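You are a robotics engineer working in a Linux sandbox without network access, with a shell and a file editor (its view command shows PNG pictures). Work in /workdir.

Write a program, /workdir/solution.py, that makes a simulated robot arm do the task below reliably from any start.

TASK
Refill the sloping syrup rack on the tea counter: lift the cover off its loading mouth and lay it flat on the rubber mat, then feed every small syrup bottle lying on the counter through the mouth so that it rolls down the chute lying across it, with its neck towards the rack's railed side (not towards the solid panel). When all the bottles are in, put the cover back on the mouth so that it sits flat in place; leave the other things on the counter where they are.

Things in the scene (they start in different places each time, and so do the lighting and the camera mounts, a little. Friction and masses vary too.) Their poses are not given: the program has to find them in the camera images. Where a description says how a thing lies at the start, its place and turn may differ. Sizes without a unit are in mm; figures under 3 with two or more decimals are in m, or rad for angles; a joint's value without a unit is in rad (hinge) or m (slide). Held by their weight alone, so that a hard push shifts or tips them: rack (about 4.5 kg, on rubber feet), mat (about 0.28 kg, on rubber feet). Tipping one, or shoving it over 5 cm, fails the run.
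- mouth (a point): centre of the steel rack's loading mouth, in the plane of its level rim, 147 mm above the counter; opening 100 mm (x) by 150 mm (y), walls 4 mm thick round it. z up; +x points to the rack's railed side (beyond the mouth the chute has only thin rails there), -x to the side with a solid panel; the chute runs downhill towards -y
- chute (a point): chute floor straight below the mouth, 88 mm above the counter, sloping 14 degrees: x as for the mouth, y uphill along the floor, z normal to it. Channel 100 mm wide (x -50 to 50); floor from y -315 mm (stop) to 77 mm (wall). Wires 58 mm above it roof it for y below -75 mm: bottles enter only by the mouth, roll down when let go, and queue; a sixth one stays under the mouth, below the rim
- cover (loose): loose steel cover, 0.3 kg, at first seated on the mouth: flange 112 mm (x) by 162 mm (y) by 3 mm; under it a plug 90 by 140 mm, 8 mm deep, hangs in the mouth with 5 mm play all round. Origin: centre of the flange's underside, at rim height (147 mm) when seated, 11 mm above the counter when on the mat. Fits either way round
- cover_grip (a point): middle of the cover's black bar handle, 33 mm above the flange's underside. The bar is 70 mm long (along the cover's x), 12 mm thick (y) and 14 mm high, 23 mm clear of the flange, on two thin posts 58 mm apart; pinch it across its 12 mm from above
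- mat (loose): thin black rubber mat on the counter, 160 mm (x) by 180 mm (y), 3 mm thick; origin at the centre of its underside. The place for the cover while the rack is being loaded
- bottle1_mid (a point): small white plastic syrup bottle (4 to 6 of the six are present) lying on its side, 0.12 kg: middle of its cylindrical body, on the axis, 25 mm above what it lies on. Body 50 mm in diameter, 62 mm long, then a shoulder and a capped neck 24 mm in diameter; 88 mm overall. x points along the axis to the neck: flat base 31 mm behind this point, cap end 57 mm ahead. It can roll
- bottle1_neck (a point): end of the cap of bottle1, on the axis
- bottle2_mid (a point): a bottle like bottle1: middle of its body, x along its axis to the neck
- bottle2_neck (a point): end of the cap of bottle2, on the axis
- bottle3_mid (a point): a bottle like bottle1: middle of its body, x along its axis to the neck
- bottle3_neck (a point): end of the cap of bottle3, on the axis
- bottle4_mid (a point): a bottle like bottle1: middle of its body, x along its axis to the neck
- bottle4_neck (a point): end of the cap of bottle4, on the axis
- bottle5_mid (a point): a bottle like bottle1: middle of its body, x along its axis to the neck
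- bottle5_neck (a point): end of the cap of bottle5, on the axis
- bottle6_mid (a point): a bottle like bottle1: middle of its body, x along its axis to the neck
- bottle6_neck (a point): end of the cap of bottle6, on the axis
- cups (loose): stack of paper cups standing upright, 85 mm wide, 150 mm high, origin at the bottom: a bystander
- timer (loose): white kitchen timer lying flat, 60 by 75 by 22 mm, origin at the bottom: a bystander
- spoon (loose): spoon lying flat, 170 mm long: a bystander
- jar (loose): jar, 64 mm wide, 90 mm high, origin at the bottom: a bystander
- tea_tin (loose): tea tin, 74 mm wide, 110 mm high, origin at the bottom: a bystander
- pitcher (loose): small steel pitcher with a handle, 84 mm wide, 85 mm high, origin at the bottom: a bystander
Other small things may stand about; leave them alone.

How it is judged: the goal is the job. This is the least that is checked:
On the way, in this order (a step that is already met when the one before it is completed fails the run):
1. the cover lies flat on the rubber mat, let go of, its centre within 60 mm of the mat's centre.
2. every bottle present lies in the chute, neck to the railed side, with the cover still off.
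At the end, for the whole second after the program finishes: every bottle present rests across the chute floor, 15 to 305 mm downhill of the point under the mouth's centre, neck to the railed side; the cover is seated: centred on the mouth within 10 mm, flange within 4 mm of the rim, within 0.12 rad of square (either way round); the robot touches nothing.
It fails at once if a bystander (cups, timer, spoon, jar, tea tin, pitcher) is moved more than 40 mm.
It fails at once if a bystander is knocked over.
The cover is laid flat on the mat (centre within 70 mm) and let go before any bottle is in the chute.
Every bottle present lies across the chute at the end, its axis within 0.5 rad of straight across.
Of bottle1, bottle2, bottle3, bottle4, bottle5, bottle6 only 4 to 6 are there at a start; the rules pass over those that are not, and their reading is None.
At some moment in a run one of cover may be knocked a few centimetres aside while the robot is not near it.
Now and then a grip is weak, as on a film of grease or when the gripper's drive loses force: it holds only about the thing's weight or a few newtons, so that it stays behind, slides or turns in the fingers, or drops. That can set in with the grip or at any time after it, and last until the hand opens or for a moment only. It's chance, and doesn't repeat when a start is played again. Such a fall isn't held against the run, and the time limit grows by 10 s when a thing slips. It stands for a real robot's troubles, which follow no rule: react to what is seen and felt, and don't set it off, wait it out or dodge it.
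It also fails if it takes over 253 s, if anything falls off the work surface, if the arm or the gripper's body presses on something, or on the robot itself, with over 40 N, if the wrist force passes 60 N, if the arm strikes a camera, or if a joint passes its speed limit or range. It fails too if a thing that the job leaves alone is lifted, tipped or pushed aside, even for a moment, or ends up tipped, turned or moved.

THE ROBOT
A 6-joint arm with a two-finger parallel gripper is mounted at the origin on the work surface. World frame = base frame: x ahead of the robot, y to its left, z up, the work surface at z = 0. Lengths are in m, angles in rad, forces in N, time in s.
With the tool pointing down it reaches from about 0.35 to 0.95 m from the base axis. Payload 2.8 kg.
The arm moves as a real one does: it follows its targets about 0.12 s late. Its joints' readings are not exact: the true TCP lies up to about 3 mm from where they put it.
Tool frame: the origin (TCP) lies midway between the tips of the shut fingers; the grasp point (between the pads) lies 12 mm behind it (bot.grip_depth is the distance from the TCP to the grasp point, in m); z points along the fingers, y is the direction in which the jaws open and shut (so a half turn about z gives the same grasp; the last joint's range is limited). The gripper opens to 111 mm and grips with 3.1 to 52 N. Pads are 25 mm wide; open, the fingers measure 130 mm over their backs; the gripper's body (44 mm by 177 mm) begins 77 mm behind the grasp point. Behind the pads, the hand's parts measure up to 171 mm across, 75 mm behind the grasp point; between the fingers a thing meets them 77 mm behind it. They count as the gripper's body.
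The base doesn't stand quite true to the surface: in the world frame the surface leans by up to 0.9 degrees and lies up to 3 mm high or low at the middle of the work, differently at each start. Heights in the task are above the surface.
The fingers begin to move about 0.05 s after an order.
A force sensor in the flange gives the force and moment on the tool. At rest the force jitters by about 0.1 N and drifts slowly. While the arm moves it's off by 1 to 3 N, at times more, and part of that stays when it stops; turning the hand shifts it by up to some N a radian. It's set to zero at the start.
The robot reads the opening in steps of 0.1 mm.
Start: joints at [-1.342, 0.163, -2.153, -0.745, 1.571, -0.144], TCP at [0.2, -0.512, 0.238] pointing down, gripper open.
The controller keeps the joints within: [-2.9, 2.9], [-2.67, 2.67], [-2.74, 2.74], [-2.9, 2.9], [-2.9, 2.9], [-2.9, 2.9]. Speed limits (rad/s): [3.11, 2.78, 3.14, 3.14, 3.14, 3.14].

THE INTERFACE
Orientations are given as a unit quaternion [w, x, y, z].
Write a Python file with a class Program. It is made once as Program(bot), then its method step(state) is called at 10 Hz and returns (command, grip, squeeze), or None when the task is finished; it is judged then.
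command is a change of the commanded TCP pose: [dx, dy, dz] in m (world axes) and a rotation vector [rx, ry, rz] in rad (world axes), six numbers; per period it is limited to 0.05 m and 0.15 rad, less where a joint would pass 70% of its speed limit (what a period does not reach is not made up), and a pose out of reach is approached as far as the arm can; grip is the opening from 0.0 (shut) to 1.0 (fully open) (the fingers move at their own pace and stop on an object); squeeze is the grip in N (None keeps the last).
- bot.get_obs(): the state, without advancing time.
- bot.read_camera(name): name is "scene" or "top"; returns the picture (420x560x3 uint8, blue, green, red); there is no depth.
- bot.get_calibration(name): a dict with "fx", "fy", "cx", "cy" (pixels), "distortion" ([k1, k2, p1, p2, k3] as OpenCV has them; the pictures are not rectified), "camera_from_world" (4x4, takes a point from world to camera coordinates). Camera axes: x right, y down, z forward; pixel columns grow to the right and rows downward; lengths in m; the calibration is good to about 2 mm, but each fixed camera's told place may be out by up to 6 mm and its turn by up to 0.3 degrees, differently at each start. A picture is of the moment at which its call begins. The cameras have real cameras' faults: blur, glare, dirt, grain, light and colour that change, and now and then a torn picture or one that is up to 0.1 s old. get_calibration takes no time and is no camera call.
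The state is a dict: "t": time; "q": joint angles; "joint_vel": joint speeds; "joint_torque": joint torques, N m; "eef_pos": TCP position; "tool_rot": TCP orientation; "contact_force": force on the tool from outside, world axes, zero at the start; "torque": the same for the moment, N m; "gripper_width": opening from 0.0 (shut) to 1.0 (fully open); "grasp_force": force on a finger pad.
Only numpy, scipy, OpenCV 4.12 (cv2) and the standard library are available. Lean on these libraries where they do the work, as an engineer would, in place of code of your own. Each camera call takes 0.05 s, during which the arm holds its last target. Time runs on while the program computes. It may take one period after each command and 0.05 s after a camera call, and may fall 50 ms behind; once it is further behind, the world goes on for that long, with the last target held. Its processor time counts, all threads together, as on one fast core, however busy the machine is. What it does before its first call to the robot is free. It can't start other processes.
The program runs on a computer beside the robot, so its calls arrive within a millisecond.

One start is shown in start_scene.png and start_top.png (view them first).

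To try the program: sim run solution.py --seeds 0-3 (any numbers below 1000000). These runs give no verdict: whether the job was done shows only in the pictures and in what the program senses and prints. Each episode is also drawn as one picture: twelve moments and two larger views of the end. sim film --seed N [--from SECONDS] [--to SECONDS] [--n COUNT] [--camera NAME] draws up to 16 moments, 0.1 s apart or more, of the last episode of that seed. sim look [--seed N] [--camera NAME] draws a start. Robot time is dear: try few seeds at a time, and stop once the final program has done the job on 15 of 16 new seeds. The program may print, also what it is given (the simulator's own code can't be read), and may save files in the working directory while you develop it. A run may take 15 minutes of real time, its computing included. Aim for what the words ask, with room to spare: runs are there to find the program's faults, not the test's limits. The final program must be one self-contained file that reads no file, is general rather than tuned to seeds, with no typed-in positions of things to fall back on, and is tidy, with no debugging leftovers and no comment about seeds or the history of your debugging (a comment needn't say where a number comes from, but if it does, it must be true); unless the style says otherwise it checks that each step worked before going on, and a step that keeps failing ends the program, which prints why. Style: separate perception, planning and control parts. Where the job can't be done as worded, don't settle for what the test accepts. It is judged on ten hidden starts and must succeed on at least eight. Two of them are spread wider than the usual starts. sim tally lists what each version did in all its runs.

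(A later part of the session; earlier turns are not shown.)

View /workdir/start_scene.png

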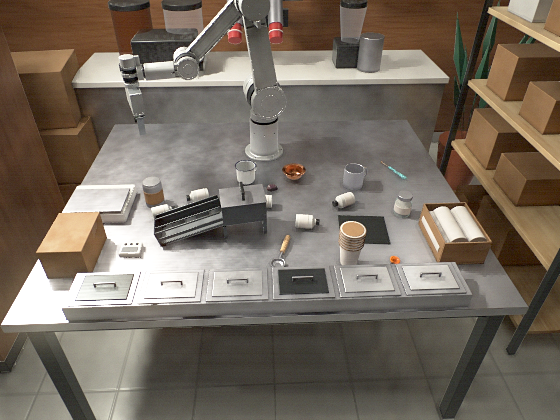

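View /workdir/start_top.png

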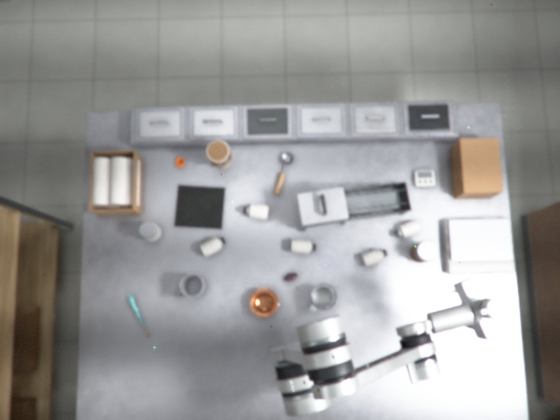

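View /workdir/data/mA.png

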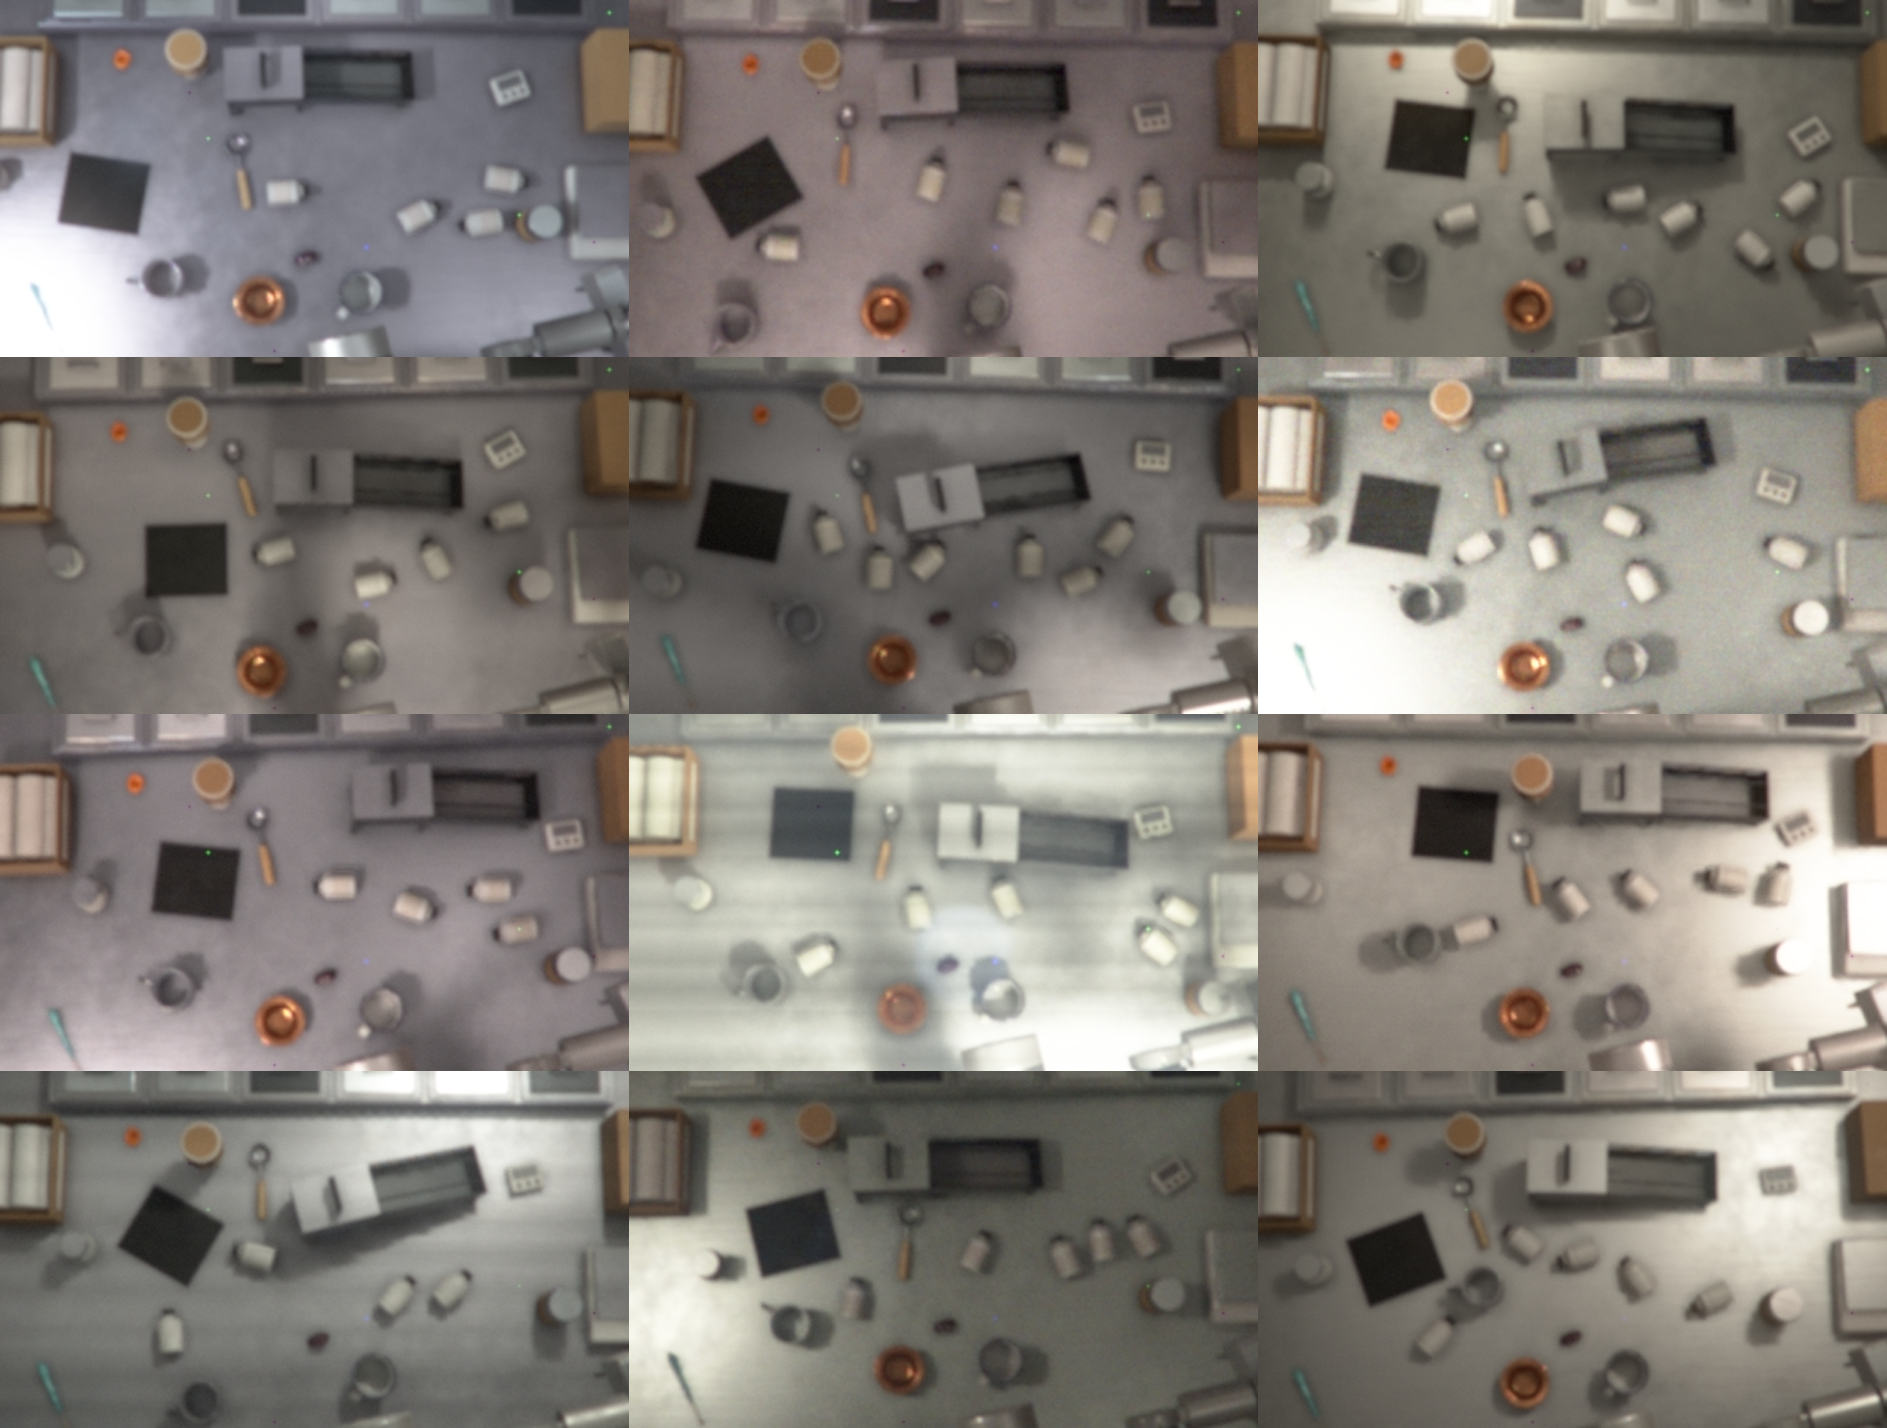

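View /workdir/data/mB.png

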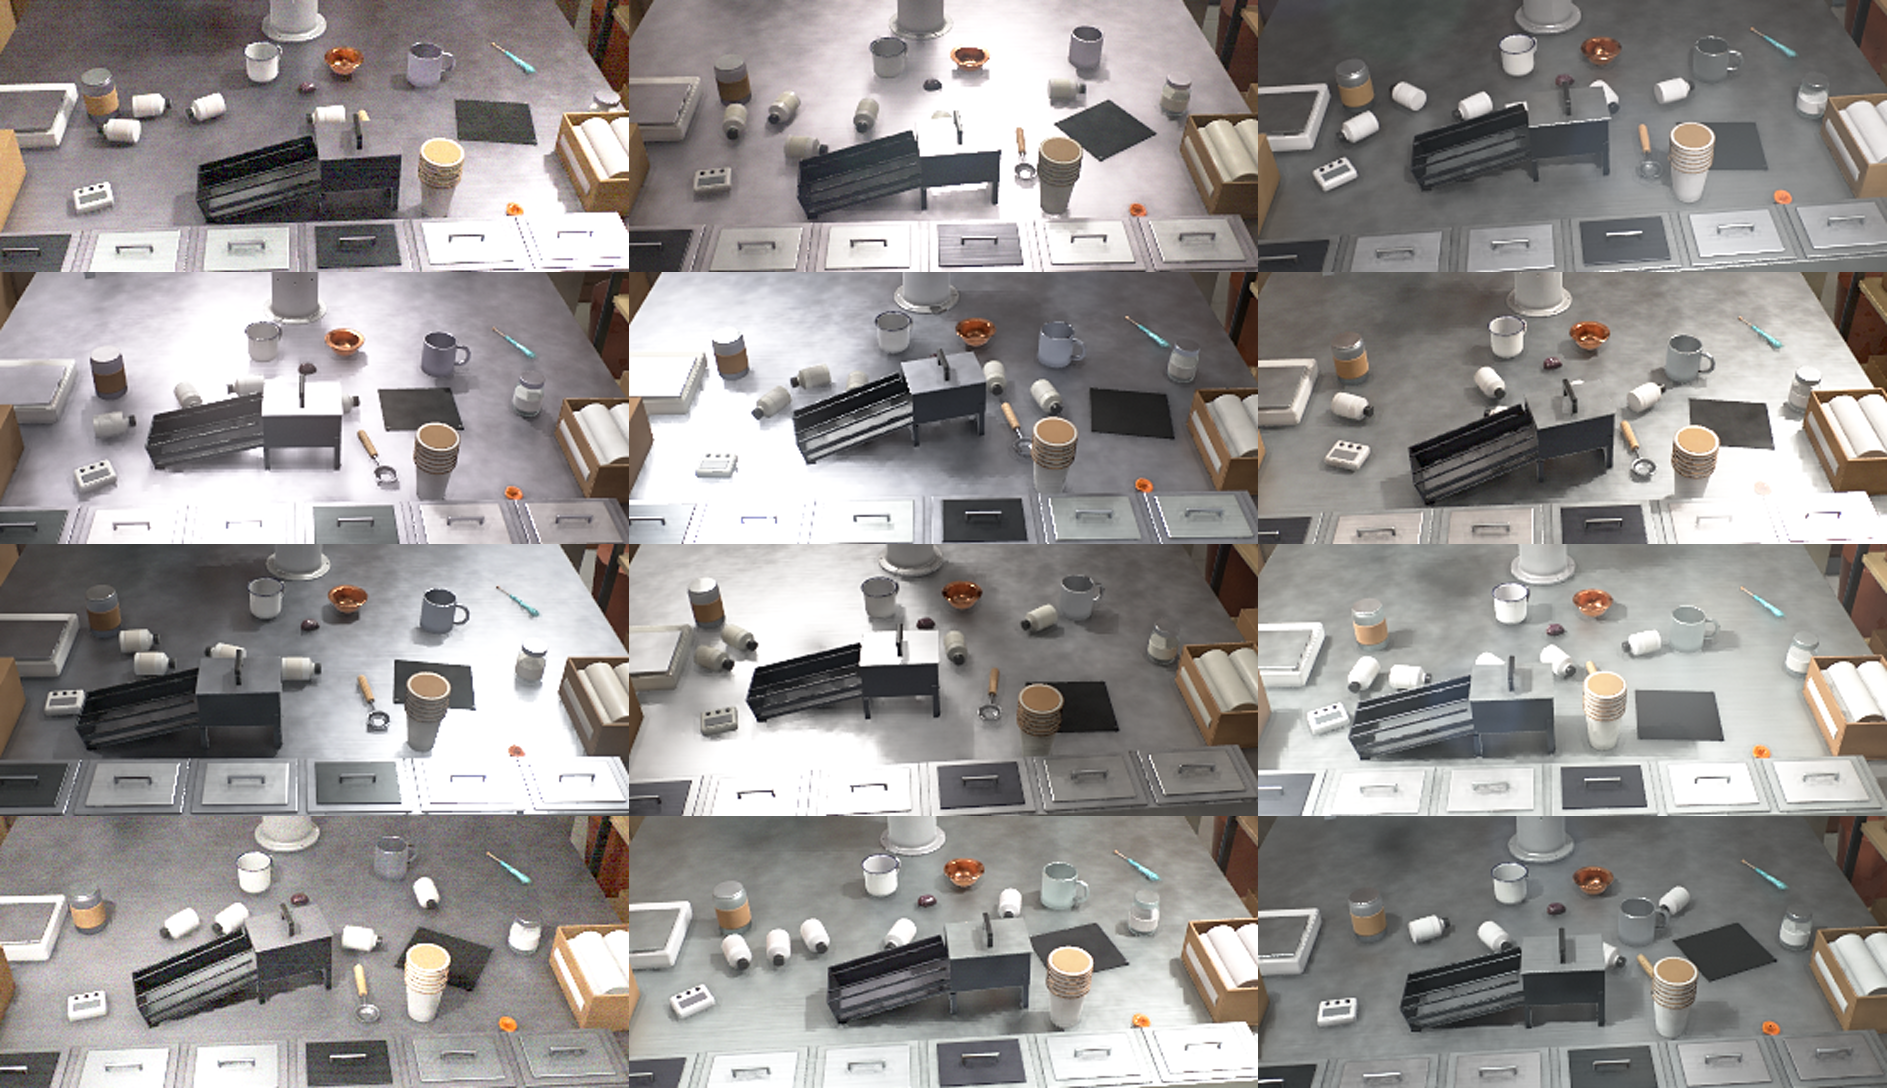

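```bash
cd /workdir; cat > t1.py <<'E'
import numpy as np, cv2, pickle
from scipy.spatial.transform import Rotation as R
class Program:
    def __init__(s,bot):
        s.bot=bot; s.g=s.run(); s.log=[]; s.ims=[]; s.grip=1.
    def step(s,st):
        s.st=st
        if not s.log: s.p=st['eef_pos'].copy(); s.r=R.from_quat(st['tool_rot'],scalar_first=True)
        s.log.append((st,s.p.copy(),s.grip))
        try: return next(s.g)
        except StopIteration:
            pickle.dump((s.log,s.ims,{n:s.bot.get_calibration(n) for n in('top','scene')}),open('/workdir/data/t1.pkl','wb'))
    def mv(s,p,yaw,T,w=8):
        r=R.from_euler('z',yaw)*R.from_euler('x',np.pi)
        dp=np.array(p)-s.p; dr=(r*s.r.inv()).as_rotvec(); n=int(T*10)
        u=np.linspace(0,1,n+1); u=np.diff(3*u**2-2*u**3)
        for k in u:
            s.p=s.p+dp*k
            yield np.r_[dp*k,dr*k],s.grip,20
        s.r=r
        for i in range(w): yield np.zeros(6),s.grip,20
    def snap(s):
        s.ims.append((s.st,{n:np.median([s.bot.read_camera(n) for _ in range(5)],0).astype('uint8') for n in('top','scene')}))
    def run(s):
        yield from s.mv([.4,-.4,.35],-1,1.5)
        yield from s.mv([.85,0,.35],0,2.5)
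        s.snap()
        s.grip=.6
        yield from s.mv([.85,0,.35],0,.5)
        s.snap()
        s.grip=0
        yield from s.mv([.85,0,.35],0,.5)
        s.snap()
        yield from s.mv([.85,0,.35],1.57,1.6)
        s.snap()
        yield from s.mv([.6,0,.25],0,1.6)
        yield from s.mv([.6,0,.22],0,1.5)
        yield from s.mv([.62,0,.22],0,1.5)
        yield from s.mv([.6,0,.22],0,1.5)
        yield from s.mv([.6,0,.35],0,.8)
        s.snap()
E
sim run t1.py --seeds 2 --film; cat > v3.py <<'E'
import pickle,cv2,numpy as np
np.set_printoptions(precision=4,suppress=True,linewidth=200)
log,ims,cal=pickle.load(open('data/t1.pkl','rb'))
for st,p,g in log: print('%.2f'%st['t'],((st['eef_pos']-p)*1000).round(1),st['contact_force'].round(2),st['torque'].round(3),round(st['gripper_width']*111,1),g)
o=[]
for st,im in ims[:4]:
    c=cal['scene'];P=c['camera_from_world']@np.r_[st['eef_pos'],1];u=int(P[0]/P[2]*c['fx']+c['cx']);v=int(P[1]/P[2]*c['fy']+c['cy']);print(P,st['q'],st['eef_pos'])
    o.append(cv2.resize(im['scene'][v-100:v+20,u-45:u+45],None,fx=5,fy=5,interpolation=cv2.INTER_CUBIC))
cv2.imwrite('data/g.png',np.vstack([np.hstack(o),cv2.resize(np.hstack([ims[4][1]['top'],ims[4][1]['scene']]),(1800,675))]))
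E
python3 v3.py
```

View /workdir/data/g.png

```text
seed 2: ran (25.3 s)
  peaks (forces smoothed over 0.04 s; joint_speed as a share of its limit): {'wrist_N': 1.27, 'joint_speed': 0.46}
seed 2 drawn, picture: /workdir/pics/film_17_2.png
1 run
0.00 [0. 0. 0.] [0. 0. 0.] [-0.     0.001  0.001] 111.1 1.0
0.10 [-2.6 -1.4 -1.4] [ 0.05 -0.06 -0.18] [-0.004 -0.004  0.002] 111.1 1.0
0.20 [-8.7 -4.9 -5.1] [-0.96 -0.99 -0.13] [-0.041  0.036  0.01 ] 111.1 1.0
0.30 [-13.4  -6.8  -8.6] [-0.95 -0.53 -1.1 ] [-0.01   0.035  0.002] 111.1 1.0
0.40 [-16.1  -9.1  -9.1] [-0.88 -0.68 -0.48] [-0.013  0.024  0.004] 111.1 1.0
0.50 [-18.  -10.7  -9.3] [-0.62 -1.2  -0.2 ] [-0.002  0.008  0.008] 111.1 1.0
0.60 [-19.7 -11.8  -9.9] [-0.42 -0.28 -0.95] [0.005 0.006 0.009] 111.1 1.0
0.70 [-21.  -12.5 -10.4] [ 0.66  0.39 -0.19] [ 0.006  0.004 -0.003] 111.1 1.0
0.80 [-21.5 -12.8 -10.6] [-0.47 -0.1   0.55] [ 0.003 -0.009  0.003] 111.1 1.0
0.90 [-21.2 -12.6 -10.3] [-0.23 -0.86 -0.22] [ 0.009 -0.02   0.004] 111.1 1.0
1.00 [-20.2 -12.   -9.5] [-0.22  0.4   0.36] [ 0.008 -0.009 -0.002] 111.1 1.0
1.10 [-18.3 -10.9  -8.5] [-0.09 -0.45 -0.15] [ 0.024 -0.023  0.005] 111.1 1.0
1.20 [-15.7  -9.2  -7. ] [-0.56  0.51 -0.17] [ 0.016 -0.017 -0.002] 111.1 1.0
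1.30 [-12.2  -7.2  -5.2] [ 0.01 -0.76 -0.25] [ 0.024 -0.024  0.003] 111.1 1.0
1.40 [-8.1 -4.8 -2.4] [ 0.81 -0.15 -0.74] [ 0.013 -0.033 -0.004] 111.1 1.0
1.50 [-3.3 -2.   1. ] [ 0.6  -0.47 -0.47] [ 0.032 -0.036  0.007] 111.1 1.0
1.60 [-0.3 -0.3  3.1] [0.18 0.09 0.18] [ 0.025 -0.022  0.002] 111.1 1.0
1.70 [-0.  -0.   3.3] [-0.45 -0.39 -0.01] [0.015 0.006 0.001] 111.1 1.0
1.80 [ 0.  -0.1  2.6] [-0.58 -0.46 -0.21] [ 0.01  -0.011  0.002] 111.1 1.0
1.90 [ 0.1 -0.2  1.5] [-0.   -0.11 -0.04] [0.001 0.002 0.   ] 111.1 1.0
2.00 [ 0.1 -0.2  0.8] [ 0.22  0.36 -0.4 ] [ 0.    -0.004 -0.006] 111.1 1.0
2.10 [ 0.2 -0.3  0.7] [ 0.35 -0.16 -0.11] [-0.002  0.001  0.004] 111.1 1.0
2.20 [ 0.2 -0.3  0.7] [ 0.17 -0.16 -0.07] [ 0.006 -0.002  0.005] 111.1 1.0
2.30 [ 0.2 -0.3  0.7] [ 0.27  0.03 -0.05] [ 0.001  0.001 -0.001] 111.1 1.0
2.40 [-1.9 -2.2  0.7] [ 0.13 -0.19  0.19] [-0.001  0.015  0.006] 111.1 1.0
2.50 [-6.2 -6.1  0.7] [-0.43 -0.54 -0.88] [-0.014  0.021  0.001] 111.1 1.0
2.60 [-10.2  -9.8   0.8] [-0.22 -0.89  0.62] [-0.024  0.035  0.003] 111.1 1.0
2.70 [-13.6 -12.8   0.8] [-0.35 -0.94  0.4 ] [-0.018  0.033  0.01 ] 111.1 1.0
2.80 [-16.5 -15.5   1. ] [-0.8  -0.3  -1.13] [-0.011  0.02   0.001] 111.1 1.0
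2.90 [-19.2 -18.1   1.2] [-0.9   0.97 -0.72] [-0.015  0.01  -0.002] 111.1 1.0
3.00 [-21.9 -20.3   1.2] [-0.31 -0.6   0.89] [-0.016  0.019 -0.007] 111.1 1.0
3.10 [-24.2 -22.2   1.3] [ 0.32  0.44 -0.53] [-0.005  0.017  0.005] 111.1 1.0
3.20 [-26.  -23.9   1.4] [-0.73 -0.1   0.16] [-0.012  0.007 -0.006] 111.1 1.0
3.30 [-27.4 -25.1   1.6] [-0.17 -0.74  0.64] [-0.007  0.016 -0.006] 111.1 1.0
3.40 [-28.5 -26.    1.7] [0.07 0.86 0.14] [-0.008  0.008 -0.009] 111.1 1.0
3.50 [-29.1 -26.5   1.7] [-0.    0.24  0.18] [0.01  0.008 0.002] 111.1 1.0
3.60 [-29.4 -26.7   1.7] [-0.37  0.58  0.35] [ 0.     0.002 -0.002] 111.1 1.0
3.70 [-29.3 -26.5   1.7] [-0.11  0.27  0.39] [-0.008  0.    -0.011] 111.1 1.0
3.80 [-28.8 -25.9   1.6] [0.02 2.1  1.38] [-0.011  0.005 -0.011] 111.1 1.0
3.90 [-28.  -25.    1.5] [-0.34  1.72  0.92] [-0.005  0.002 -0.005] 111.1 1.0
4.00 [-26.7 -23.7   1.4] [ 1.01  2.28 -0.23] [0.004 0.002 0.006] 111.1 1.0
4.10 [-25.1 -22.    1.2] [ 0.43  0.69 -0.56] [ 0.015 -0.006  0.003] 111.1 1.0
4.20 [-23.1 -20.    1. ] [-0.93  2.47  0.48] [-0.002 -0.02  -0.018] 111.1 1.0
4.30 [-20.7 -17.7   0.8] [ 0.85  1.63 -0.21] [ 0.013 -0.013 -0.002] 111.1 1.0
4.40 [-18.  -15.    0.4] [ 0.01  2.14 -0.09] [-0.001 -0.002  0.005] 111.1 1.0
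4.50 [-14.8 -12.    0. ] [-1.83  3.45  1.12] [ 0.001 -0.039 -0.021] 111.1 1.0
4.60 [-11.3  -8.7  -0.5] [ 0.43  1.43 -0.01] [ 0.024 -0.026  0.001] 111.1 1.0
4.70 [-7.4 -5.  -1.1] [0.52 1.16 0.39] [ 0.019 -0.016  0.006] 111.1 1.0
4.80 [-3.  -1.  -1.8] [ 0.48  2.37 -0.31] [ 0.035 -0.031  0.001] 111.1 1.0
4.90 [-0.4  1.  -1.8] [ 0.03  1.71 -0.26] [ 0.01  -0.018 -0.001] 111.1 1.0
5.00 [ 0.1  1.  -0.7] [-0.29  1.9  -0.44] [-0.023 -0.005 -0.004] 111.1 1.0
5.10 [ 0.   1.  -0.7] [-0.05  1.93 -0.46] [-0.008  0.003 -0.009] 111.1 1.0
5.20 [ 0.1  1.  -0.6] [-0.21  2.19 -0.42] [-0.008 -0.001 -0.012] 111.1 1.0
5.30 [ 0.1  1.  -0.5] [-0.37  2.06 -0.25] [-0.01  -0.003 -0.007] 111.1 1.0
5.40 [ 0.1  1.  -0.5] [-0.5   1.95 -0.01] [-0.009 -0.    -0.014] 111.1 1.0
5.50 [ 0.1  1.  -0.4] [-0.6   1.9  -0.09] [-0.015 -0.006 -0.015] 111.1 1.0
5.60 [ 0.1  1.  -0.4] [-0.49  2.07 -0.05] [-0.015 -0.006 -0.009] 111.1 1.0
6.20 [ 0.2  1.  -0.4] [-0.29  2.09  0.1 ] [-0.015 -0.008 -0.007] 108.3 0.6
6.30 [ 0.1  1.  -0.4] [-0.34  1.97 -0.01] [-0.015 -0.006 -0.008] 97.7 0.6
6.40 [ 0.2  1.  -0.4] [-0.72  1.88  0.21] [-0.016 -0.003 -0.007] 85.6 0.6
6.50 [ 0.2  0.1 -0.4] [-1.25  1.43 -0.43] [-0.006 -0.009 -0.021] 73.3 0.6
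6.60 [ 0.2 -0.5 -0.4] [-1.2   1.55 -0.27] [-0.02  -0.012 -0.013] 67.4 0.6
6.70 [ 0.1 -0.7  0.3] [-0.32  1.77 -0.42] [-0.014 -0.011 -0.013] 66.7 0.6
6.80 [ 0.1 -0.7  0.8] [ 0.24  1.86 -0.66] [-0.002 -0.008 -0.005] 66.6 0.6
6.90 [ 0.1 -0.7  0.9] [ 0.01  1.92 -0.38] [-0.005  0.009  0.001] 66.6 0.6
7.00 [ 0.1 -0.7  0.9] [-0.    2.   -0.42] [ 0.001  0.008 -0.009] 66.6 0.6
7.10 [ 0.1 -0.6  0.9] [-0.2   1.89 -0.38] [-0.001 -0.004 -0.009] 66.6 0.6
7.20 [ 0.1 -0.7  0.9] [-0.02  1.68 -0.23] [-0.009 -0.002 -0.01 ] 66.6 0.6
7.30 [ 0.1 -0.7  0.9] [-0.02  1.93 -0.37] [-0.006  0.003 -0.002] 66.6 0.6
7.40 [ 0.1 -0.7  0.9] [-0.22  1.82 -0.19] [-0.007  0.003 -0.008] 66.6 0.6
8.00 [ 0.1 -0.7  0.9] [ 0.07  1.81 -0.39] [-0.014 -0.002 -0.009] 64.0 0
8.10 [ 0.1 -0.7  0.9] [-0.07  1.78 -0.14] [-0.007  0.003 -0.006] 53.3 0
8.20 [ 0.1 -0.7  0.9] [ 0.03  2.   -0.15] [-0.011 -0.007 -0.003] 41.2 0
8.30 [ 0.1 -0.6  0.9] [-0.14  2.05 -0.17] [-0.007 -0.005 -0.007] 28.8 0
8.40 [ 0.1 -0.7  0.9] [-0.08  1.98 -0.35] [-0.013  0.002 -0.005] 16.6 0
8.50 [ 0.1 -0.7  0.9] [-0.    2.   -0.43] [-0.005 -0.004 -0.002] 4.5 0
8.60 [ 0.1 -0.6  0.9] [-0.08  1.8  -0.27] [-0.008  0.     0.003] 0.6 0
8.70 [ 0.1 -0.6  0.9] [-0.05  1.78 -0.26] [-0.001 -0.001 -0.008] 0.4 0
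8.80 [ 0.1 -0.6  0.9] [-0.18  1.86 -0.42] [-0.009  0.006  0.004] 0.4 0
8.90 [ 0.1 -0.7  0.9] [ 0.04  1.91 -0.56] [-0.007 -0.003 -0.004] 0.4 0
9.00 [ 0.1 -0.7  0.9] [ 0.05  1.86 -0.41] [-0.009 -0.004 -0.007] 0.4 0
9.10 [ 0.1 -0.6  0.9] [ 0.01  1.89 -0.4 ] [-0.006  0.003 -0.004] 0.4 0
9.20 [ 0.1 -0.6  0.9] [-0.16  1.92 -0.32] [-0.006 -0.001 -0.004] 0.4 0
9.80 [ 0.1 -0.7  0.9] [-0.25  1.69 -0.38] [-0.012 -0.009 -0.008] 0.4 0
9.90 [ 0.1 -0.7  0.9] [-0.36  1.53 -1.2 ] [ 0.017 -0.005 -0.007] 0.4 0
10.00 [ 0.1 -0.7  0.9] [-0.86  2.04  0.35] [-0.009 -0.004 -0.007] 0.4 0
10.10 [ 0.1 -0.7  0.9] [ 0.08  1.62 -0.87] [ 0.004 -0.001 -0.008] 0.4 0
10.20 [ 0.1 -0.7  0.9] [-0.85  1.92 -0.13] [-0.008 -0.003 -0.005] 0.4 0
10.30 [ 0.1 -0.6  0.9] [-0.07  2.06 -0.63] [-0.015  0.005 -0.002] 0.4 0
10.40 [ 0.1 -0.6  0.9] [-1.68  2.5  -0.23] [-0.014 -0.012 -0.003] 0.4 0
10.50 [ 0.1 -0.7  0.9] [-1.89  2.74 -0.14] [-0.013 -0.001 -0.005] 0.4 0
10.60 [ 0.1 -0.6  0.9] [-1.91  2.44 -0.32] [-0.01  -0.015 -0.   ] 0.4 0
10.70 [ 0.1 -0.7  0.9] [-1.06  3.66 -0.3 ] [-0.015 -0.008  0.015] 0.4 0
10.80 [-0.1 -0.6  1. ] [-2.39  2.29  0.65] [-0.023 -0.013  0.013] 0.4 0
10.90 [ 0.  -0.6  1.3] [-1.78  2.05  0.78] [-0.018 -0.017  0.02 ] 0.4 0
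11.00 [ 0.  -0.6  1.4] [-2.67  2.02 -0.46] [-0.011 -0.014  0.007] 0.4 0
11.10 [ 0.  -0.6  1.5] [-3.36  2.5   0.09] [-0.012 -0.024  0.021] 0.4 0
11.20 [-0.  -0.6  1.5] [-3.16  2.47  0.21] [-0.011 -0.025  0.026] 0.4 0
11.30 [-0.  -0.6  1.6] [-3.03  2.38  0.4 ] [-0.01  -0.012  0.036] 0.4 0
11.40 [-0.  -0.6  1.6] [-3.38  1.91 -0.04] [-0.015 -0.031  0.028] 0.4 0
11.50 [-0.  -0.6  1.6] [-3.64  1.37 -0.11] [-0.014 -0.028  0.021] 0.4 0
11.60 [-0.  -0.7  1.6] [-3.67  1.74 -0.29] [-0.004 -0.021  0.021] 0.4 0
11.70 [-0.  -0.6  1.6] [-3.55  1.69 -0.33] [-0.011 -0.023  0.019] 0.4 0
11.80 [-0.  -0.6  1.6] [-3.71  1.96 -0.34] [-0.006 -0.019  0.022] 0.4 0
11.90 [-0.  -0.6  1.6] [-3.53  1.64 -0.21] [-0.007 -0.021  0.014] 0.4 0
12.00 [-0.  -0.6  1.6] [-3.11  1.39 -0.26] [-0.014 -0.018  0.023] 0.4 0
12.10 [ 0.  -0.4  1.6] [-2.87  1.41 -0.45] [-0.008 -0.009  0.01 ] 0.4 0
12.70 [ 2.8 -0.3  2.7] [-3.1   1.15 -0.19] [-0.013 -0.018  0.021] 0.4 0
12.80 [ 8.3 -0.8  1.9] [-2.59  2.24  0.31] [-0.009 -0.057  0.018] 0.4 0
12.90 [13.1 -1.2 -0.3] [-2.55  2.32 -0.36] [-0.015 -0.059  0.021] 0.4 0
13.00 [17.5 -1.2  1.8] [-2.24  1.65 -0.47] [-0.016 -0.039  0.018] 0.4 0
13.10 [21.1 -1.2  4.7] [-1.42  2.71  0.41] [-0.014 -0.043  0.017] 0.4 0
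13.20 [23.8 -1.2  6.7] [-1.87  2.31 -0.53] [-0.023 -0.039  0.021] 0.4 0
13.30 [25.7 -1.1  8. ] [-2.52  3.38  0.35] [-0.014 -0.034  0.017] 0.4 0
13.40 [26.7 -1.1  8.8] [-1.18  2.27 -0.13] [-0.018 -0.024  0.014] 0.4 0
13.50 [26.9 -1.   9.2] [-1.18  2.21  0.02] [-0.023 -0.026  0.003] 0.4 0
13.60 [26.3 -1.   9.2] [-1.47  2.07 -0.32] [-0.022 -0.008  0.016] 0.4 0
13.70 [24.9 -0.9  8.9] [-1.56  1.07 -0.26] [-0.009 -0.008 -0.009] 0.4 0
13.80 [22.6 -0.9  8.2] [-1.    1.71 -0.03] [-0.013  0.012  0.001] 0.4 0
13.90 [19.5 -0.8  7.1] [-0.08  2.64  0.49] [-0.016  0.021  0.001] 0.4 0
14.00 [15.6 -0.8  5.7] [-1.44  1.16 -0.21] [-0.022  0.018 -0.011] 0.4 0
14.10 [10.9 -0.7  4. ] [ 0.28  1.81 -0.15] [-0.015  0.029 -0.004] 0.4 0
14.20 [ 5.3 -0.7  1.9] [-0.87  2.01  0.04] [-0.017  0.037 -0.006] 0.4 0
14.30 [ 1.8 -0.7  0.7] [-0.14  2.79  0.25] [-0.022  0.016 -0.011] 0.4 0
14.40 [ 0.9 -0.6  0.2] [0.17 1.96 0.31] [-0.023  0.    -0.006] 0.4 0
14.50 [ 0.6 -0.5 -0.1] [0.15 1.74 0.01] [-0.014  0.002  0.007] 0.4 0
14.60 [ 0.4 -0.5 -0. ] [0.36 2.42 0.26] [-0.017  0.005 -0.002] 0.4 0
14.70 [ 0.3 -0.5  0.3] [0.49 2.   0.  ] [-0.017 -0.     0.008] 0.4 0
14.80 [ 0.2 -0.7  0.6] [-0.07  2.23 -0.47] [-0.01   0.005  0.   ] 0.4 0
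14.90 [ 0.2 -0.7  0.6] [ 0.08  2.29 -0.2 ] [-0.004 -0.004 -0.   ] 0.4 0
15.00 [ 0.1 -0.7  0.6] [ 0.12  2.48 -0.27] [-0.009 -0.001 -0.005] 0.4 0
15.10 [ 0.1 -0.9  1. ] [-0.29  2.95 -0.14] [-0.018 -0.003 -0.008] 0.4 0
15.20 [ 0.2 -0.9  2. ] [-0.21  2.83 -0.24] [-0.016  0.004 -0.008] 0.4 0
15.30 [ 0.2 -0.9  3.7] [ 0.02  2.84 -0.24] [-0.013 -0.002 -0.004] 0.4 0
15.40 [ 0.3 -0.9  5.8] [0.26 2.65 0.36] [-0.024  0.003  0.006] 0.4 0
15.50 [ 0.5 -1.   7.5] [-0.37  3.05  0.94] [-0.028  0.003 -0.005] 0.4 0
15.60 [ 0.4 -0.9  6.6] [-0.6   2.17  0.55] [-0.017  0.008 -0.007] 0.4 0
15.70 [ 0.1 -0.9  4.9] [0.01 1.49 0.66] [-0.013  0.001 -0.007] 0.4 0
15.80 [ 0.1 -0.9  4.1] [-0.47  2.74  0.3 ] [-0.008 -0.002 -0.02 ] 0.4 0
15.90 [ 0.1 -0.9  3.8] [-0.13  3.    0.65] [-0.034 -0.    -0.005] 0.4 0
16.00 [ 0.1 -0.9  3.7] [-0.58  1.55  1.12] [-0.038  0.    -0.008] 0.4 0
16.10 [ 0.1 -0.9  3.4] [-0.57  2.5   0.59] [-0.027 -0.005 -0.011] 0.4 0
16.20 [ 0.1 -0.9  3. ] [0.35 1.82 0.36] [-0.02   0.007  0.002] 0.4 0
16.30 [ 0.1 -0.9  2.4] [0.4  1.87 0.23] [-0.013 -0.002  0.001] 0.4 0
16.40 [ 0.1 -0.9  1.8] [ 0.24  1.8  -0.36] [-0.007  0.007  0.001] 0.4 0
16.50 [ 0.  -0.9  1. ] [0.68 1.94 0.01] [-0.019  0.006  0.001] 0.4 0
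16.60 [ 0.1 -0.9  0.6] [-0.1   2.14  0.3 ] [-0.02  -0.006 -0.   ] 0.4 0
16.70 [ 0.1 -0.9  0.6] [0.08 2.28 0.34] [-0.017 -0.001 -0.   ] 0.4 0
16.80 [ 0.1 -0.9  0.6] [0.05 2.02 0.32] [-0.014 -0.    -0.005] 0.4 0
16.90 [ 0.1 -0.9  0.6] [0.04 2.01 0.18] [-0.014 -0.001 -0.003] 0.4 0
17.00 [ 0.1 -0.9  0.6] [0.03 1.85 0.14] [-0.016  0.001 -0.004] 0.4 0
17.10 [ 0.1 -0.9  0.6] [0.02 2.05 0.09] [-0.013 -0.003 -0.004] 0.4 0
17.20 [ 0.1 -0.9  0.6] [0.14 2.04 0.18] [-0.019  0.005 -0.011] 0.4 0
17.30 [ 0.1 -0.9  0.6] [-0.12  2.1   0.11] [-0.01 -0.    0.  ] 0.4 0
17.40 [-0.1 -0.9  0.6] [-0.16  2.1   0.01] [-0.013 -0.003 -0.008] 0.4 0
17.50 [-0.9 -0.9  0.6] [0.18 2.02 0.07] [-0.017 -0.006 -0.001] 0.4 0
17.60 [-2.  -0.9  0. ] [0.22 1.67 0.66] [-0.014  0.002 -0.003] 0.4 0
17.70 [-3.7 -0.4 -1.6] [ 0.1   1.64 -0.  ] [-0.011 -0.007 -0.004] 0.4 0
17.80 [-3.8 -0.  -1.7] [-1.09  1.63  0.33] [-0.018 -0.005 -0.019] 0.4 0
17.90 [-2.4 -0.2 -0.1] [-0.83  1.95 -0.19] [-0.004  0.008 -0.016] 0.4 0
18.00 [-1.6 -0.4  1. ] [-0.16  2.    0.06] [-0.014 -0.005 -0.008] 0.4 0
18.10 [-1.9 -0.4  0.7] [-0.53  2.27  0.03] [-0.013  0.001 -0.012] 0.4 0
18.20 [-1.9 -0.4  0.7] [-0.27  2.24  0.83] [-0.031  0.003 -0.002] 0.4 0
18.30 [-1.8 -0.4  0.6] [-0.59  2.67  0.47] [-0.022 -0.006 -0.012] 0.4 0
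18.40 [-1.7 -0.4  0.6] [-0.78  2.34  0.09] [-0.022 -0.005 -0.01 ] 0.4 0
18.50 [-1.5 -0.4  0.6] [-0.76  2.86 -0.2 ] [-0.018 -0.009 -0.018] 0.4 0
18.60 [-1.1 -0.4  0.6] [-0.71  2.4  -0.63] [-0.01  -0.005 -0.019] 0.4 0
18.70 [-0.7 -0.4  0.6] [-0.46  1.57  0.18] [-0.008 -0.012 -0.014] 0.4 0
18.80 [-0.3 -0.4  0.6] [-0.38  2.4  -0.04] [-0.024 -0.009 -0.01 ] 0.4 0
18.90 [ 0.  -0.4  0.6] [-0.55  2.55 -0.17] [-0.018 -0.001 -0.013] 0.4 0
19.00 [ 0.1 -0.4  0.6] [-0.72  2.49 -0.15] [-0.014 -0.002 -0.005] 0.4 0
19.10 [ 0.1 -0.4  0.6] [-0.75  2.6  -0.06] [-0.014 -0.    -0.015] 0.4 0
19.20 [ 0.1 -0.4  0.6] [-0.73  2.59  0.05] [-0.016 -0.006 -0.011] 0.4 0
19.30 [ 0.1 -0.4  0.6] [-0.52  2.63 -0.03] [-0.015 -0.007 -0.012] 0.4 0
19.40 [ 0.1 -0.4  0.6] [-0.52  2.56  0.06] [-0.017 -0.001 -0.02 ] 0.4 0
19.50 [ 0.1 -0.4  0.6] [-0.57  2.6  -0.11] [-0.01  -0.002 -0.018] 0.4 0
19.60 [ 0.1 -0.4  0.6] [-0.69  2.75 -0.06] [-0.011  0.001 -0.017] 0.4 0
19.70 [ 0.3 -0.4  0.6] [-0.6   2.58 -0.19] [-0.01  -0.004 -0.018] 0.4 0
19.80 [ 1.  -0.4  0.6] [-0.75  2.66  0.01] [-0.013 -0.002 -0.004] 0.4 0
19.90 [ 2.1 -0.4  0.6] [-0.67  2.63 -0.17] [-0.016 -0.005 -0.017] 0.4 0
20.00 [ 3.6 -0.4  0.6] [-0.54  2.71 -0.2 ] [-0.015 -0.006 -0.015] 0.4 0
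20.10 [ 3.4 -0.2 -1.1] [-0.8   2.09 -0.31] [-0.015 -0.024 -0.016] 0.4 0
20.20 [ 1.9  0.2 -2.4] [-0.44  2.34 -0.56] [-0.011 -0.008 -0.011] 0.4 0
20.30 [ 1.6  0.5 -1.4] [-0.33  1.72 -0.26] [-0.008 -0.002 -0.005] 0.4 0
20.40 [2.1 0.7 0. ] [ 0.38  1.95 -0.43] [-0.001  0.001 -0.002] 0.4 0
20.50 [2.1 1.  0.4] [ 0.29  2.21 -0.28] [-0.014  0.002  0.004] 0.4 0
20.60 [2.  1.2 0.5] [ 0.24  2.08 -0.37] [-0.006  0.009 -0.004] 0.4 0
20.70 [1.8 1.5 0.5] [ 0.44  2.14 -0.36] [-0.008  0.002  0.001] 0.4 0
20.80 [1.6 1.7 0.5] [ 0.    1.74 -0.15] [-0.005 -0.005 -0.007] 0.4 0
20.90 [1.3 1.5 0.6] [-0.4   1.53  0.1 ] [ 0.001 -0.006 -0.002] 0.4 0
21.00 [0.9 0.6 0.7] [0.14 2.52 0.  ] [-0.02   0.004 -0.005] 0.4 0
21.10 [0.4 0.  0.7] [ 0.46  3.18 -0.43] [-0.014  0.007  0.002] 0.4 0
21.20 [ 0.1 -0.3  0.7] [-0.36  2.49 -0.27] [-0.016  0.006 -0.008] 0.4 0
21.30 [ 0.1 -0.4  0.6] [-0.28  2.81 -0.36] [-0.002 -0.001 -0.   ] 0.4 0
21.40 [ 0.1 -0.4  0.6] [ 0.01  2.6  -0.4 ] [-0.017  0.002 -0.01 ] 0.4 0
21.50 [ 0.1 -0.4  0.6] [ 0.06  2.74 -0.29] [-0.019 -0.001 -0.001] 0.4 0
21.60 [ 0.1 -0.4  0.6] [-0.18  2.62 -0.15] [-0.011  0.005 -0.01 ] 0.4 0
21.70 [ 0.1 -0.4  0.7] [ 0.02  2.59 -0.13] [-0.016  0.001 -0.011] 0.4 0
21.80 [ 0.1 -0.4  0.6] [-0.05  2.58 -0.33] [-0.009  0.    -0.006] 0.4 0
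21.90 [ 0.1 -0.4  0.6] [-0.04  2.6  -0.43] [-0.016 -0.001 -0.002] 0.4 0
22.00 [ 0.1 -0.5 -4.6] [ 0.43  2.13 -0.77] [ 0.    -0.005  0.006] 0.4 0
22.10 [ -1.7  -0.2 -16.8] [-0.25  2.04 -0.65] [-0.02   0.018 -0.013] 0.4 0
22.20 [ -3.   -0.  -26.4] [-0.52  2.24 -0.64] [-0.013  0.    -0.003] 0.4 0
22.30 [ -2.1  -0.2 -29.4] [-0.45  1.58 -1.42] [ 0.    -0.007 -0.007] 0.4 0
22.40 [ -1.6  -0.2 -28.8] [-0.41  0.91  0.42] [-0.002 -0.005 -0.01 ] 0.4 0
22.50 [ -1.2  -0.3 -24.9] [-0.41  1.93 -1.02] [-0.003 -0.001 -0.005] 0.4 0
22.60 [ -0.9  -0.3 -18. ] [-0.32  0.5  -0.4 ] [ 0.005 -0.005 -0.018] 0.4 0
22.70 [-0.8 -0.3 -8. ] [0.16 2.24 1.77] [-0.02   0.006  0.001] 0.4 0
22.80 [-0.8 -0.3 -0.8] [-0.57  1.95  0.44] [-0.012  0.006 -0.005] 0.4 0
22.90 [-0.8 -0.3  0.2] [-0.29  2.23 -0.26] [-0.011 -0.005 -0.008] 0.4 0
23.00 [-0.7 -0.3  0.7] [-0.57  2.13  0.1 ] [-0.015  0.002 -0.01 ] 0.4 0
23.10 [-0.4 -0.4  1.2] [-0.52  2.22  0.1 ] [-0.012 -0.004 -0.014] 0.4 0
23.20 [-0.3 -0.4  1.5] [-0.56  2.11  0.32] [-0.019 -0.003 -0.016] 0.4 0
23.30 [-0.2 -0.4  1.7] [-0.6   2.16  0.31] [-0.014 -0.001 -0.015] 0.4 0
23.40 [-0.1 -0.4  1.8] [-0.76  2.4   0.2 ] [-0.021 -0.007 -0.015] 0.4 0
23.50 [-0.1 -0.4  1.9] [-1.09  1.98  0.55] [-0.017 -0.007 -0.016] 0.4 0
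[-0.0447  0.0375  1.1664  1.    ] [-0.0921  0.7302 -0.915  -0.0747  1.5708 -0.0936] [0.8501 0.001  0.3496]
[-0.0463  0.0364  1.1656  1.    ] [-0.094   0.7287 -0.9149 -0.0747  1.5708 -0.0937] [ 0.8501 -0.0007  0.3509]
[-0.0463  0.0364  1.1656  1.    ] [-0.094   0.7287 -0.9149 -0.0747  1.5708 -0.0937] [ 0.8501 -0.0006  0.3509]
[-0.046   0.0358  1.1652  1.    ] [-0.094   0.7287 -0.9125 -0.0717  1.5717 -1.6642] [ 0.85   -0.0004  0.3516]
```

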